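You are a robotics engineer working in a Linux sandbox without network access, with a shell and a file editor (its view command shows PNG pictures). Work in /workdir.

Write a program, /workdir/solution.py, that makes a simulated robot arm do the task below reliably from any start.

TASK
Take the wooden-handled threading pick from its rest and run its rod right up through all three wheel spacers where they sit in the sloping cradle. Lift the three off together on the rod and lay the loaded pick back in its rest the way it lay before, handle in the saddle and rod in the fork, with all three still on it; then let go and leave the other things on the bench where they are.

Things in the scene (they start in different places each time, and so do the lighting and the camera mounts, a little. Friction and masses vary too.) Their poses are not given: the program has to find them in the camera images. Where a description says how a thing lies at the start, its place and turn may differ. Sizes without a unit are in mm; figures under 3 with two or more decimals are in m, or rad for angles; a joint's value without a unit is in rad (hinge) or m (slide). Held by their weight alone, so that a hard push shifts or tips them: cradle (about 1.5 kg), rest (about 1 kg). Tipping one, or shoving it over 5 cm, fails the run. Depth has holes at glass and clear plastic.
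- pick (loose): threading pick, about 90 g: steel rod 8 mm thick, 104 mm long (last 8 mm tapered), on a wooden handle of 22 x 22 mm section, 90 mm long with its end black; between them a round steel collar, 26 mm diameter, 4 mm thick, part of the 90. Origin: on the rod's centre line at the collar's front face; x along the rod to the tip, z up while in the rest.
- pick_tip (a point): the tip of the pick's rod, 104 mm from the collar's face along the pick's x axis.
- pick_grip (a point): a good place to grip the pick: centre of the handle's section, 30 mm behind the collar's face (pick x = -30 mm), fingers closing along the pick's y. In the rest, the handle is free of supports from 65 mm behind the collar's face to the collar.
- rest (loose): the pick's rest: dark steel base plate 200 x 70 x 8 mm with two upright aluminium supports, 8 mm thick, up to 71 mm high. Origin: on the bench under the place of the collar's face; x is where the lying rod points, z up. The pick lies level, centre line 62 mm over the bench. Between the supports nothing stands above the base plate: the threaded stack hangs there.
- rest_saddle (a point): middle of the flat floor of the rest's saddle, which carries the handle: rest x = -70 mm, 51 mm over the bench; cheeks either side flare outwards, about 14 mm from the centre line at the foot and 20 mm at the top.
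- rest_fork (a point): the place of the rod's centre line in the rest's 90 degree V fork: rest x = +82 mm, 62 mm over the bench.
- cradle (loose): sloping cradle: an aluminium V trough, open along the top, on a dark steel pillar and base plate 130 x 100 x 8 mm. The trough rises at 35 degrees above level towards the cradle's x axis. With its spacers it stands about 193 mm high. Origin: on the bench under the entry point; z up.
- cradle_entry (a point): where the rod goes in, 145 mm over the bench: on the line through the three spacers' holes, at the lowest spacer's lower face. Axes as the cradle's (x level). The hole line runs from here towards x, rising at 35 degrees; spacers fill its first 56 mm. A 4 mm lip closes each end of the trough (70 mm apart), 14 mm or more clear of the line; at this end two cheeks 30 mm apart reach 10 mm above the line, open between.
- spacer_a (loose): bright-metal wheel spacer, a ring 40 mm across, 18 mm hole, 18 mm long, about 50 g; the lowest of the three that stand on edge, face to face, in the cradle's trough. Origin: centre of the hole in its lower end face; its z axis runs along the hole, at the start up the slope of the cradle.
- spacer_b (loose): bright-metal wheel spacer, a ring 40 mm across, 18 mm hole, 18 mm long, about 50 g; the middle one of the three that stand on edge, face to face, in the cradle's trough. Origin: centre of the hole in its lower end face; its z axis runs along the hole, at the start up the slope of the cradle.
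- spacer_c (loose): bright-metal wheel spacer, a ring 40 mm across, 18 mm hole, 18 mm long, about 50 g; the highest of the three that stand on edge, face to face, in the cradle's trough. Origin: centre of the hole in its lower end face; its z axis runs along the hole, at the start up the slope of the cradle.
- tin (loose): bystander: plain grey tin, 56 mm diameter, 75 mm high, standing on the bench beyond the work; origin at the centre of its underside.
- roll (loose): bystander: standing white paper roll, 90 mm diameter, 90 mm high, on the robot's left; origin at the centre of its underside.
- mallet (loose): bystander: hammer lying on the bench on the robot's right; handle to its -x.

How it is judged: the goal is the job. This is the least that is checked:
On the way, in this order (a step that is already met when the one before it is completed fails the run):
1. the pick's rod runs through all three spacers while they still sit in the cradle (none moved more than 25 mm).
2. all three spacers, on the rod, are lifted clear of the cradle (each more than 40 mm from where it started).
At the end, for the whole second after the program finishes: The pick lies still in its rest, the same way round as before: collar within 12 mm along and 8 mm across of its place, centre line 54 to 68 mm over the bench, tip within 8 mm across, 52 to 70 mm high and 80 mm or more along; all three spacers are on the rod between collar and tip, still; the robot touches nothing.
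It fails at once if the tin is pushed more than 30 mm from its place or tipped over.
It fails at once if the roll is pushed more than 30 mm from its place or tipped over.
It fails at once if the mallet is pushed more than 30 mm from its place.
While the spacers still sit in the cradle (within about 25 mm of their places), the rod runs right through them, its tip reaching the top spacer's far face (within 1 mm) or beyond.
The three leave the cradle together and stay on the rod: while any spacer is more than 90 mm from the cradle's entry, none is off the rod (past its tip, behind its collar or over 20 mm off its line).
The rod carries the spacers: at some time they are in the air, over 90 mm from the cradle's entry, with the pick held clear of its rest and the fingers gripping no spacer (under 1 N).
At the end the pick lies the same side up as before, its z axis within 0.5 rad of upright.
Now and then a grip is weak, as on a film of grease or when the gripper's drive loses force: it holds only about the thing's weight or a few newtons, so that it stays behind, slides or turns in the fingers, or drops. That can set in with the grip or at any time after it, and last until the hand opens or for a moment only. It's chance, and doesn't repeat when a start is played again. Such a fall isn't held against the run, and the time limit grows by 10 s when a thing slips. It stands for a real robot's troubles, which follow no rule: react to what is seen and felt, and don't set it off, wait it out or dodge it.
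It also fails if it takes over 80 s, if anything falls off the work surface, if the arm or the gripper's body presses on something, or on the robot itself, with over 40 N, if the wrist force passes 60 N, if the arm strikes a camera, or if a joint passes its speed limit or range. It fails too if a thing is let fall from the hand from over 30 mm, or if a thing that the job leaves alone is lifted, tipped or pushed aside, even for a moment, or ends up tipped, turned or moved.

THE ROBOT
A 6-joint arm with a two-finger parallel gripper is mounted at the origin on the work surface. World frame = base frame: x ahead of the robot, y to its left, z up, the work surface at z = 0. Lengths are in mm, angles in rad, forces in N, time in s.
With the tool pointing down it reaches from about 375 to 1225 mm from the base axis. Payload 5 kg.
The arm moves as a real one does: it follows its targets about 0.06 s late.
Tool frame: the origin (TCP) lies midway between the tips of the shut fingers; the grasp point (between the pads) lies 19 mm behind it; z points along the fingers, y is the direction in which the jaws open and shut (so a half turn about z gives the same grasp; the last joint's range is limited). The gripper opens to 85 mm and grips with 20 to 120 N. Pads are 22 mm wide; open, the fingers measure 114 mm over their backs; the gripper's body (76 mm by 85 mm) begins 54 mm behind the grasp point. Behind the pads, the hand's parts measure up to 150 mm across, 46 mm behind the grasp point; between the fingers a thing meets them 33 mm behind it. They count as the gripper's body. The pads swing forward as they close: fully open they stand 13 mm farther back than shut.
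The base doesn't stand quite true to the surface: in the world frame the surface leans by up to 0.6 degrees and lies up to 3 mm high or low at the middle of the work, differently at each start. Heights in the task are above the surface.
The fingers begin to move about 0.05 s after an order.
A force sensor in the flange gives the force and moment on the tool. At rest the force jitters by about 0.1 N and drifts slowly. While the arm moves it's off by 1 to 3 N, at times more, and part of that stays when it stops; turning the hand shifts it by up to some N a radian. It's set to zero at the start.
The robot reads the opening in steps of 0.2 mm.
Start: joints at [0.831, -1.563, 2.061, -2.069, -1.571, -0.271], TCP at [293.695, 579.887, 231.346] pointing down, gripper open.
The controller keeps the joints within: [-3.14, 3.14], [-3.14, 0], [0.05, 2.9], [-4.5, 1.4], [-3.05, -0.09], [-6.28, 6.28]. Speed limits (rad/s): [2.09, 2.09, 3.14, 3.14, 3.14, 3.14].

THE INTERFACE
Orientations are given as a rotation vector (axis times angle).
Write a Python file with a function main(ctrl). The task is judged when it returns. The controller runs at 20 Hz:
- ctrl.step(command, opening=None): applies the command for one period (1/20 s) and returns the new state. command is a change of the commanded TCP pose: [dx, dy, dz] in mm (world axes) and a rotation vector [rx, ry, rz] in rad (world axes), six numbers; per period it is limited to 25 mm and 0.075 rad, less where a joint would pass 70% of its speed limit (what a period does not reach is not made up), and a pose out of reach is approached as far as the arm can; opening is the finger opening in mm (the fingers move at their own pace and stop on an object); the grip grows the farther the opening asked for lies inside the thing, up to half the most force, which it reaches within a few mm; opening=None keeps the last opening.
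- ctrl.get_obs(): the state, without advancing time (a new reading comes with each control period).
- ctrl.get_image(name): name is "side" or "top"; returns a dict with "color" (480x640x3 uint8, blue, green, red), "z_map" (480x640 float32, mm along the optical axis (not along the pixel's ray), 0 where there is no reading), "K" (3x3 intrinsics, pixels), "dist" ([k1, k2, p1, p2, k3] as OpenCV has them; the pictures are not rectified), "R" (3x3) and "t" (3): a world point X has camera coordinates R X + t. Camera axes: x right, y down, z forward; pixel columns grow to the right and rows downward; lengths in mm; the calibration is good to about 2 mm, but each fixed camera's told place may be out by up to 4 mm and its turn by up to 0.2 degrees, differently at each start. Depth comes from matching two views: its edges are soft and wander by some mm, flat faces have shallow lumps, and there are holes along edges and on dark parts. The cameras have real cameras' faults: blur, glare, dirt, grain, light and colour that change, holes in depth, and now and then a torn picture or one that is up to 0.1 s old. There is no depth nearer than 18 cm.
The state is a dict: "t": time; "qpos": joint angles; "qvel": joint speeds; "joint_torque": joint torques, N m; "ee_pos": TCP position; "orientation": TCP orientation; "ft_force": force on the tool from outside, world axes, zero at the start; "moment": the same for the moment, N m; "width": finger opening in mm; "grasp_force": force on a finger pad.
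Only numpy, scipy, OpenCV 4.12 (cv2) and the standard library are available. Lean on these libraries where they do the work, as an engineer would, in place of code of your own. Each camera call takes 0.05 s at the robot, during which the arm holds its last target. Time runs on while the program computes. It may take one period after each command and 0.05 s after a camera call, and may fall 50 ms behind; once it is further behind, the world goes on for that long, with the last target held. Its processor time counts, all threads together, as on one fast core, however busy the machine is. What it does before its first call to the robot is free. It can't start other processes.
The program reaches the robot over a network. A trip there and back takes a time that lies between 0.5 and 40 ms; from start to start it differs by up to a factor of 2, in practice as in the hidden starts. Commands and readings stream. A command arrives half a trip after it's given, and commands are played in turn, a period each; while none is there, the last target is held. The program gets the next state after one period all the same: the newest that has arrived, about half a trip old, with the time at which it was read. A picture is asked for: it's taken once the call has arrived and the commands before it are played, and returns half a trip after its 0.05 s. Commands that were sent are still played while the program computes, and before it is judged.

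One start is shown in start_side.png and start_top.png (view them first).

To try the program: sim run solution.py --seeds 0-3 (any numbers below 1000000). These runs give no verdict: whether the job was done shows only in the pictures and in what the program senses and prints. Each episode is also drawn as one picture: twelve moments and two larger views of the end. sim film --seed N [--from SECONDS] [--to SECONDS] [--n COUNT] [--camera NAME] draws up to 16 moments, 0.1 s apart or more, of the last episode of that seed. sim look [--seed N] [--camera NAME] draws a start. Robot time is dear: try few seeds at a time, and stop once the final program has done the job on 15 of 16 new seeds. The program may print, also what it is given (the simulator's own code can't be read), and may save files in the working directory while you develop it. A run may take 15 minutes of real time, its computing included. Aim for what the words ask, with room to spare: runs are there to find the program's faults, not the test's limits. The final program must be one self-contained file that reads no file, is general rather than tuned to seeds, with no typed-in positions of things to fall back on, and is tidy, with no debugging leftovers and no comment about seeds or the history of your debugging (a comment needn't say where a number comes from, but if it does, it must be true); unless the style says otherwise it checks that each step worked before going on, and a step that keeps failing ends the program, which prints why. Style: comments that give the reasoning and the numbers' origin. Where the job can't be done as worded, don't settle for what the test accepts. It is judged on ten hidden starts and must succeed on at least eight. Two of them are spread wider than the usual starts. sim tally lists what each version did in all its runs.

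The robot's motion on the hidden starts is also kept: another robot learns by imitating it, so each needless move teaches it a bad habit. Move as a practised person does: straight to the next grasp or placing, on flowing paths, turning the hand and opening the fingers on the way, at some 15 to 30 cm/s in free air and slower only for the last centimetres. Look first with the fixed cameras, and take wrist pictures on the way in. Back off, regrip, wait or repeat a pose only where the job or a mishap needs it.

View /workdir/start_side.png

View /workdir/start_top.png

```bash
cd /workdir; ls -la; sim --help; sim run --help; sim look --help; sim film --help; nproc; python3 -c "import cv2,scipy,numpy;print(cv2.__version__,scipy.__version__,numpy.__version__)"; python3 -c "import matplotlib"
```

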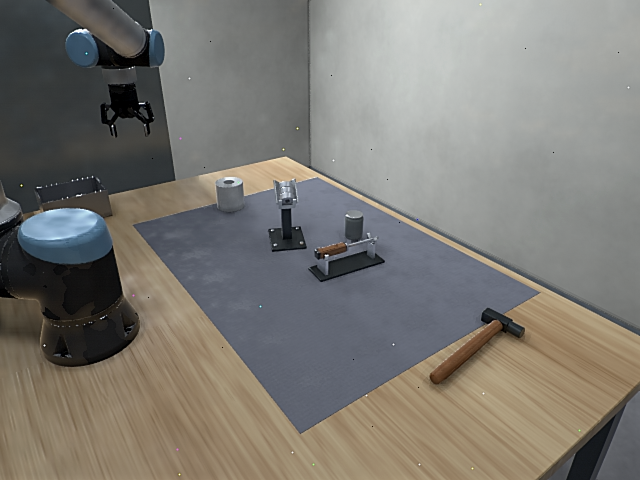

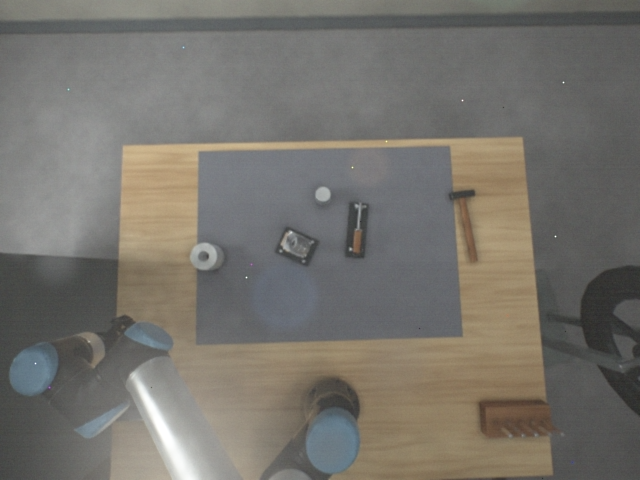

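```text
total 688
drwxr-xr-x  3 agent agent   4096 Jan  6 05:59 .
drwxr-xr-x 23 root  root    4096 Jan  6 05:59 ..
drwxr-xr-x  2 agent agent   4096 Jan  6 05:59 pics
-rw-r--r--  1 agent agent 342273 Jan  1  1970 start_side.png
-rw-r--r--  1 agent agent 344641 Jan  1  1970 start_top.png
usage: sim [-h] {run,look,film,tally} ...

positional arguments:
  {run,look,film,tally}

options:
  -h, --help            show this help message and exit
usage: sim run [-h] [--seeds SEEDS] [--film] program

positional arguments:
  program

options:
  -h, --help     show this help message and exit
  --seeds SEEDS
  --film
usage: sim look [-h] [--seed SEED] [--camera CAMERA]

options:
  -h, --help       show this help message and exit
  --seed SEED
  --camera CAMERA
usage: sim film [-h] [--seed SEED] [--from START] [--to STOP] [--n N]
                [--camera CAMERA]

options:
  -h, --help       show this help message and exit
  --seed SEED
  --from START
  --to STOP
  --n N
  --camera CAMERA
4
4.12.0 1.16.1 2.3.5
Traceback (most recent call last):
  File "<string>", line 1, in <module>
    import matplotlib
ModuleNotFoundError: No module named 'matplotlib'
```

```bash
cd /workdir; mkdir -p data; cat > cap.py <<'E'
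import numpy as np, pickle, os, time
def main(ctrl):
    o=ctrl.get_obs(); print(o)
    d={'obs':o,'side':[],'top':[]}
    for i in range(4):
        for n in ('side','top'):
            d[n].append(ctrl.get_image(n))
    print(ctrl.get_obs()['t'])
    k=len([f for f in os.listdir('/workdir/data') if f.startswith('cap')])
    fn='/workdir/data/cap_%d.pkl'%int(abs(d['top'][0]['t'][0]*1000))
    pickle.dump(d,open(fn,'wb')); print(fn)
    for n in ('side','top'):
        im=d[n][0]; print(n,im['K'],im['dist'],-im['R'].T@im['t'],im['R'])
E
sim run cap.py --seeds 0-5; ls data pics
```

```text
seed 0: ran (1.91 s)
  peaks (forces smoothed over 0.04 s; joint_speed as a share of its limit): {'wrist_N': 0.03, 'joint_speed': 0.0}
  printed:
    {'t': 0.0, 'qpos': array([ 0.83098888, -1.56330601,  2.06122118, -2.06879579, -1.5707996 ,
           -0.27102884]), 'qvel': array([ 0.0006476 , -0.00032025, -0.00137126, -0.00098873, -0.00087805,
           -0.00021544]), 'joint_torque': array([-3.18587687e-02, -4.25065368e+01, -4.13636314e+01, -4.10852385e+00,
           -5.91121559e-03,  3.09245427e-03]), 'ee_pos': array([293.69208983, 579.87397535, 231.33623587]), 'orientation': array([-2.67660963e+00, -1.64476098e+00, -1.28661747e-04]), 'ft_force': array([0., 0., 0.]), 'moment': array([-7.95415457e-05, -1.11917496e-03,  6.77000572e-04]), 'grasp_force': 0.0, 'width': 85.32000000000001}
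    0.6
    /workdir/data/cap_7871.pkl
    side [[479.2   0.  321.4]
     [  0.  479.2 210.7]
     [  0.    0.    1. ]] [ 0.16 -0.22  0.    0.    0.  ] [ -84.49123737 -981.76587016  660.19694312] [[ 0.82186487 -0.5696454   0.0065005 ]
     [-0.23151371 -0.34440255 -0.90982871]
     [ 0.52051853  0.7462513  -0.41493308]]
    top [[352.16666667   0.         328.54666667]
     [  0.         352.16666667 232.38666667]
     [  0.           0.           1.        ]] [0. 0. 0. 0. 0.] [ 463.8300993   -14.87465914 1255.22537905] [[-0.00591874 -0.99997673 -0.00339209]
     [-0.99402417  0.00625319 -0.10898096]
     [ 0.10899963  0.00272679 -0.99403805]]
seed 1: ran (2.0 s)
  peaks (forces smoothed over 0.04 s; joint_speed as a share of its limit): {'wrist_N': 0.03, 'joint_speed': 0.0}
  printed:
    {'t': 0.0, 'qpos': array([ 0.83100245, -1.56329366,  2.06120254, -2.06880924, -1.5707956 ,
           -0.27099321]), 'qvel': array([-0.00040009,  0.0002045 , -0.00171561,  0.00030835,  0.00067448,
            0.00093134]), 'joint_torque': array([-4.45287608e-01, -4.17723800e+01, -4.15820525e+01, -4.12763094e+00,
           -1.17591403e-03,  7.16336900e-03]), 'ee_pos': array([293.69347911, 579.88983087, 231.34170424]), 'orientation': array([-2.67661985e+00, -1.64472660e+00, -1.56726921e-04]), 'ft_force': array([0., 0., 0.]), 'moment': array([0.01297187, 0.00864742, 0.00488794]), 'grasp_force': 0.0, 'width': 85.32000000000001}
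    0.6833
    /workdir/data/cap_11572.pkl
    side [[479.2   0.  321.4]
     [  0.  479.2 210.7]
     [  0.    0.    1. ]] [ 0.16 -0.22  0.    0.    0.  ] [ -79.8106677  -962.8275093   684.01189562] [[ 0.81335065 -0.58100091 -0.0299777 ]
     [-0.27476844 -0.33821159 -0.90006401]
     [ 0.51279921  0.74030457 -0.43472534]]
    top [[352.16666667   0.         328.54666667]
     [  0.         352.16666667 232.38666667]
     [  0.           0.           1.        ]] [0. 0. 0. 0. 0.] [ 458.26540536    2.31077955 1276.82949977] [[-2.04721197e-02 -9.99790420e-01  9.38660733e-05]
     [-9.93820217e-01  2.03396264e-02 -1.09122301e-01]
     [ 1.09097522e-01 -2.32725082e-03 -9.94028327e-01]]
seed 2: ran (1.92 s)
  peaks (forces smoothed over 0.04 s; joint_speed as a share of its limit): {'wrist_N': 0.02, 'joint_speed': 0.0}
  printed:
    {'t': 0.0, 'qpos': array([ 0.83102048, -1.56329313,  2.0612108 , -2.06879689, -1.57081041,
           -0.27098245]), 'qvel': array([-3.90087944e-04, -5.06196554e-04,  1.12875886e-03,  9.05706853e-05,
            1.63835792e-03, -1.32812495e-03]), 'joint_torque': array([ 6.58490953e-02, -4.26985151e+01, -4.13104400e+01, -4.10370314e+00,
           -4.10325624e-03, -5.64371383e-03]), 'ee_pos': array([293.68067069, 579.88617597, 231.33476253]), 'orientation': array([-2.67663097e+00, -1.64474683e+00, -1.31268458e-04]), 'ft_force': array([0., 0., 0.]), 'moment': array([-0.00019913,  0.00188453,  0.00142111]), 'grasp_force': 0.0, 'width': 85.32000000000001}
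    0.6083
    /workdir/data/cap_21199.pkl
    side [[479.2   0.  321.4]
     [  0.  479.2 210.7]
     [  0.    0.    1. ]] [ 0.16 -0.22  0.    0.    0.  ] [ -90.17191568 -966.18332314  691.49162273] [[ 0.80965831 -0.58685851  0.00710724]
     [-0.25199048 -0.35854399 -0.89885872]
     [ 0.53005114  0.72597748 -0.43818088]]
    top [[352.16666667   0.         328.54666667]
     [  0.         352.16666667 232.38666667]
     [  0.           0.           1.        ]] [0. 0. 0. 0. 0.] [ 454.95360499   10.16006663 1279.81992776] [[ 0.01240184 -0.9997212   0.02009255]
     [-0.99341152 -0.01460807 -0.11366686]
     [ 0.11392869 -0.01855049 -0.99331573]]
seed 3: ran (1.91 s)
  peaks (forces smoothed over 0.04 s; joint_speed as a share of its limit): {'wrist_N': 0.03, 'joint_speed': 0.0}
  printed:
    {'t': 0.0, 'qpos': array([ 0.8310074 , -1.56329555,  2.06119751, -2.0687986 , -1.57077758,
           -0.27100043]), 'qvel': array([-5.15793847e-04,  7.21945612e-04,  1.79823298e-04,  7.34107151e-04,
           -4.61495368e-05, -7.98053063e-04]), 'joint_torque': array([ 5.09726398e-01, -4.29007212e+01, -4.12540638e+01, -4.08983177e+00,
            1.71677351e-02, -1.03051100e-03]), 'ee_pos': array([293.68651164, 579.89454608, 231.34473516]), 'orientation': array([-2.67659596e+00, -1.64473437e+00, -1.43276692e-04]), 'ft_force': array([0., 0., 0.]), 'moment': array([-0.01021204,  0.00159949,  0.00778489]), 'grasp_force': 0.0, 'width': 85.32000000000001}
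    0.6
    /workdir/data/cap_3729.pkl
    side [[479.2   0.  321.4]
     [  0.  479.2 210.7]
     [  0.    0.    1. ]] [ 0.16 -0.22  0.    0.    0.  ] [-111.52925791 -958.02855179  650.64991681] [[ 0.8128492  -0.58221492  0.01737718]
     [-0.22567782 -0.34229889 -0.91208606]
     [ 0.5369783   0.73746678 -0.40963037]]
    top [[352.16666667   0.         328.54666667]
     [  0.         352.16666667 232.38666667]
     [  0.           0.           1.        ]] [0. 0. 0. 0. 0.] [ 4.58835874e+02 -7.59904647e-01  1.27613917e+03] [[ 0.02338581 -0.99965538 -0.01192613]
     [-0.99534454 -0.02216594 -0.09379719]
     [ 0.09350051  0.01406413 -0.99551989]]
seed 4: ran (1.94 s)
  peaks (forces smoothed over 0.04 s; joint_speed as a share of its limit): {'wrist_N': 0.04, 'joint_speed': 0.0}
  printed:
    {'t': 0.0, 'qpos': array([ 0.83100552, -1.56329298,  2.06120715, -2.06878776, -1.57079308,
           -0.27100136]), 'qvel': array([ 5.68051963e-05,  3.74481143e-04,  4.21631578e-04, -1.47432168e-03,
            8.60835792e-04, -3.56424691e-05]), 'joint_torque': array([-3.15554968e-01, -4.18426981e+01, -4.15717503e+01, -4.12463807e+00,
           -1.04838549e-02, -4.19837107e-03]), 'ee_pos': array([293.68524049, 579.88473463, 231.3358391 ]), 'orientation': array([-2.67661486e+00, -1.64474422e+00, -1.15238494e-04]), 'ft_force': array([0., 0., 0.]), 'moment': array([ 0.00181154, -0.00338817,  0.01585499]), 'grasp_force': 0.0, 'width': 85.32000000000001}
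    0.625
    /workdir/data/cap_3940.pkl
    side [[479.2   0.  321.4]
     [  0.  479.2 210.7]
     [  0.    0.    1. ]] [ 0.16 -0.22  0.    0.    0.  ] [ -65.96283113 -989.55035122  700.92685035] [[ 0.83818154 -0.54538332 -0.00295585]
     [-0.24287564 -0.36840393 -0.8973795 ]
     [ 0.48832686  0.75288484 -0.4412497 ]]
    top [[352.16666667   0.         328.54666667]
     [  0.         352.16666667 232.38666667]
     [  0.           0.           1.        ]] [0. 0. 0. 0. 0.] [ 457.35209588   -8.16765654 1281.59620075] [[ 0.01448258 -0.99978831 -0.01461484]
     [-0.99307334 -0.01267778 -0.11681017]
     [ 0.11660016  0.01620532 -0.99304672]]
seed 5: ran (1.9 s)
  peaks (forces smoothed over 0.04 s; joint_speed as a share of its limit): {'wrist_N': 0.02, 'joint_speed': 0.0}
  printed:
    {'t': 0.0, 'qpos': array([ 0.83100842, -1.56330736,  2.06120369, -2.06881915, -1.57079045,
           -0.27101814]), 'qvel': array([ 3.87351117e-04,  1.34316787e-03, -1.03814946e-03, -8.53344415e-04,
            7.88605906e-05, -1.92820516e-04]), 'joint_torque': array([-4.71419318e-02, -4.27101021e+01, -4.13220374e+01, -4.09738421e+00,
           -1.84048600e-02,  3.57563153e-03]), 'ee_pos': array([293.68995384, 579.89372647, 231.35076183]), 'orientation': array([-2.67658492e+00, -1.64476211e+00, -1.88399623e-04]), 'ft_force': array([0., 0., 0.]), 'moment': array([-0.0152587 , -0.00536665, -0.00130178]), 'grasp_force': 0.0, 'width': 85.32000000000001}
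    0.5917
    /workdir/data/cap_1239.pkl
    side [[479.2   0.  321.4]
     [  0.  479.2 210.7]
     [  0.    0.    1. ]] [ 0.16 -0.22  0.    0.    0.  ] [-101.89893397 -971.36789601  671.92086984] [[ 0.80944523 -0.58645064 -0.02956459]
     [-0.26166585 -0.3151739  -0.91224799]
     [ 0.52567043  0.74615083 -0.40857012]]
    top [[352.16666667   0.         328.54666667]
     [  0.         352.16666667 232.38666667]
     [  0.           0.           1.        ]] [0. 0. 0. 0. 0.] [ 458.65731721    2.63361746 1265.15577916] [[-0.01475193 -0.99985583  0.00840871]
     [-0.99456508  0.01380598 -0.10319739]
     [ 0.10306642 -0.00988537 -0.99462535]]
6 run
data:
cap_11572.pkl
cap_1239.pkl
cap_21199.pkl
cap_3729.pkl
cap_3940.pkl
cap_7871.pkl

pics:
```

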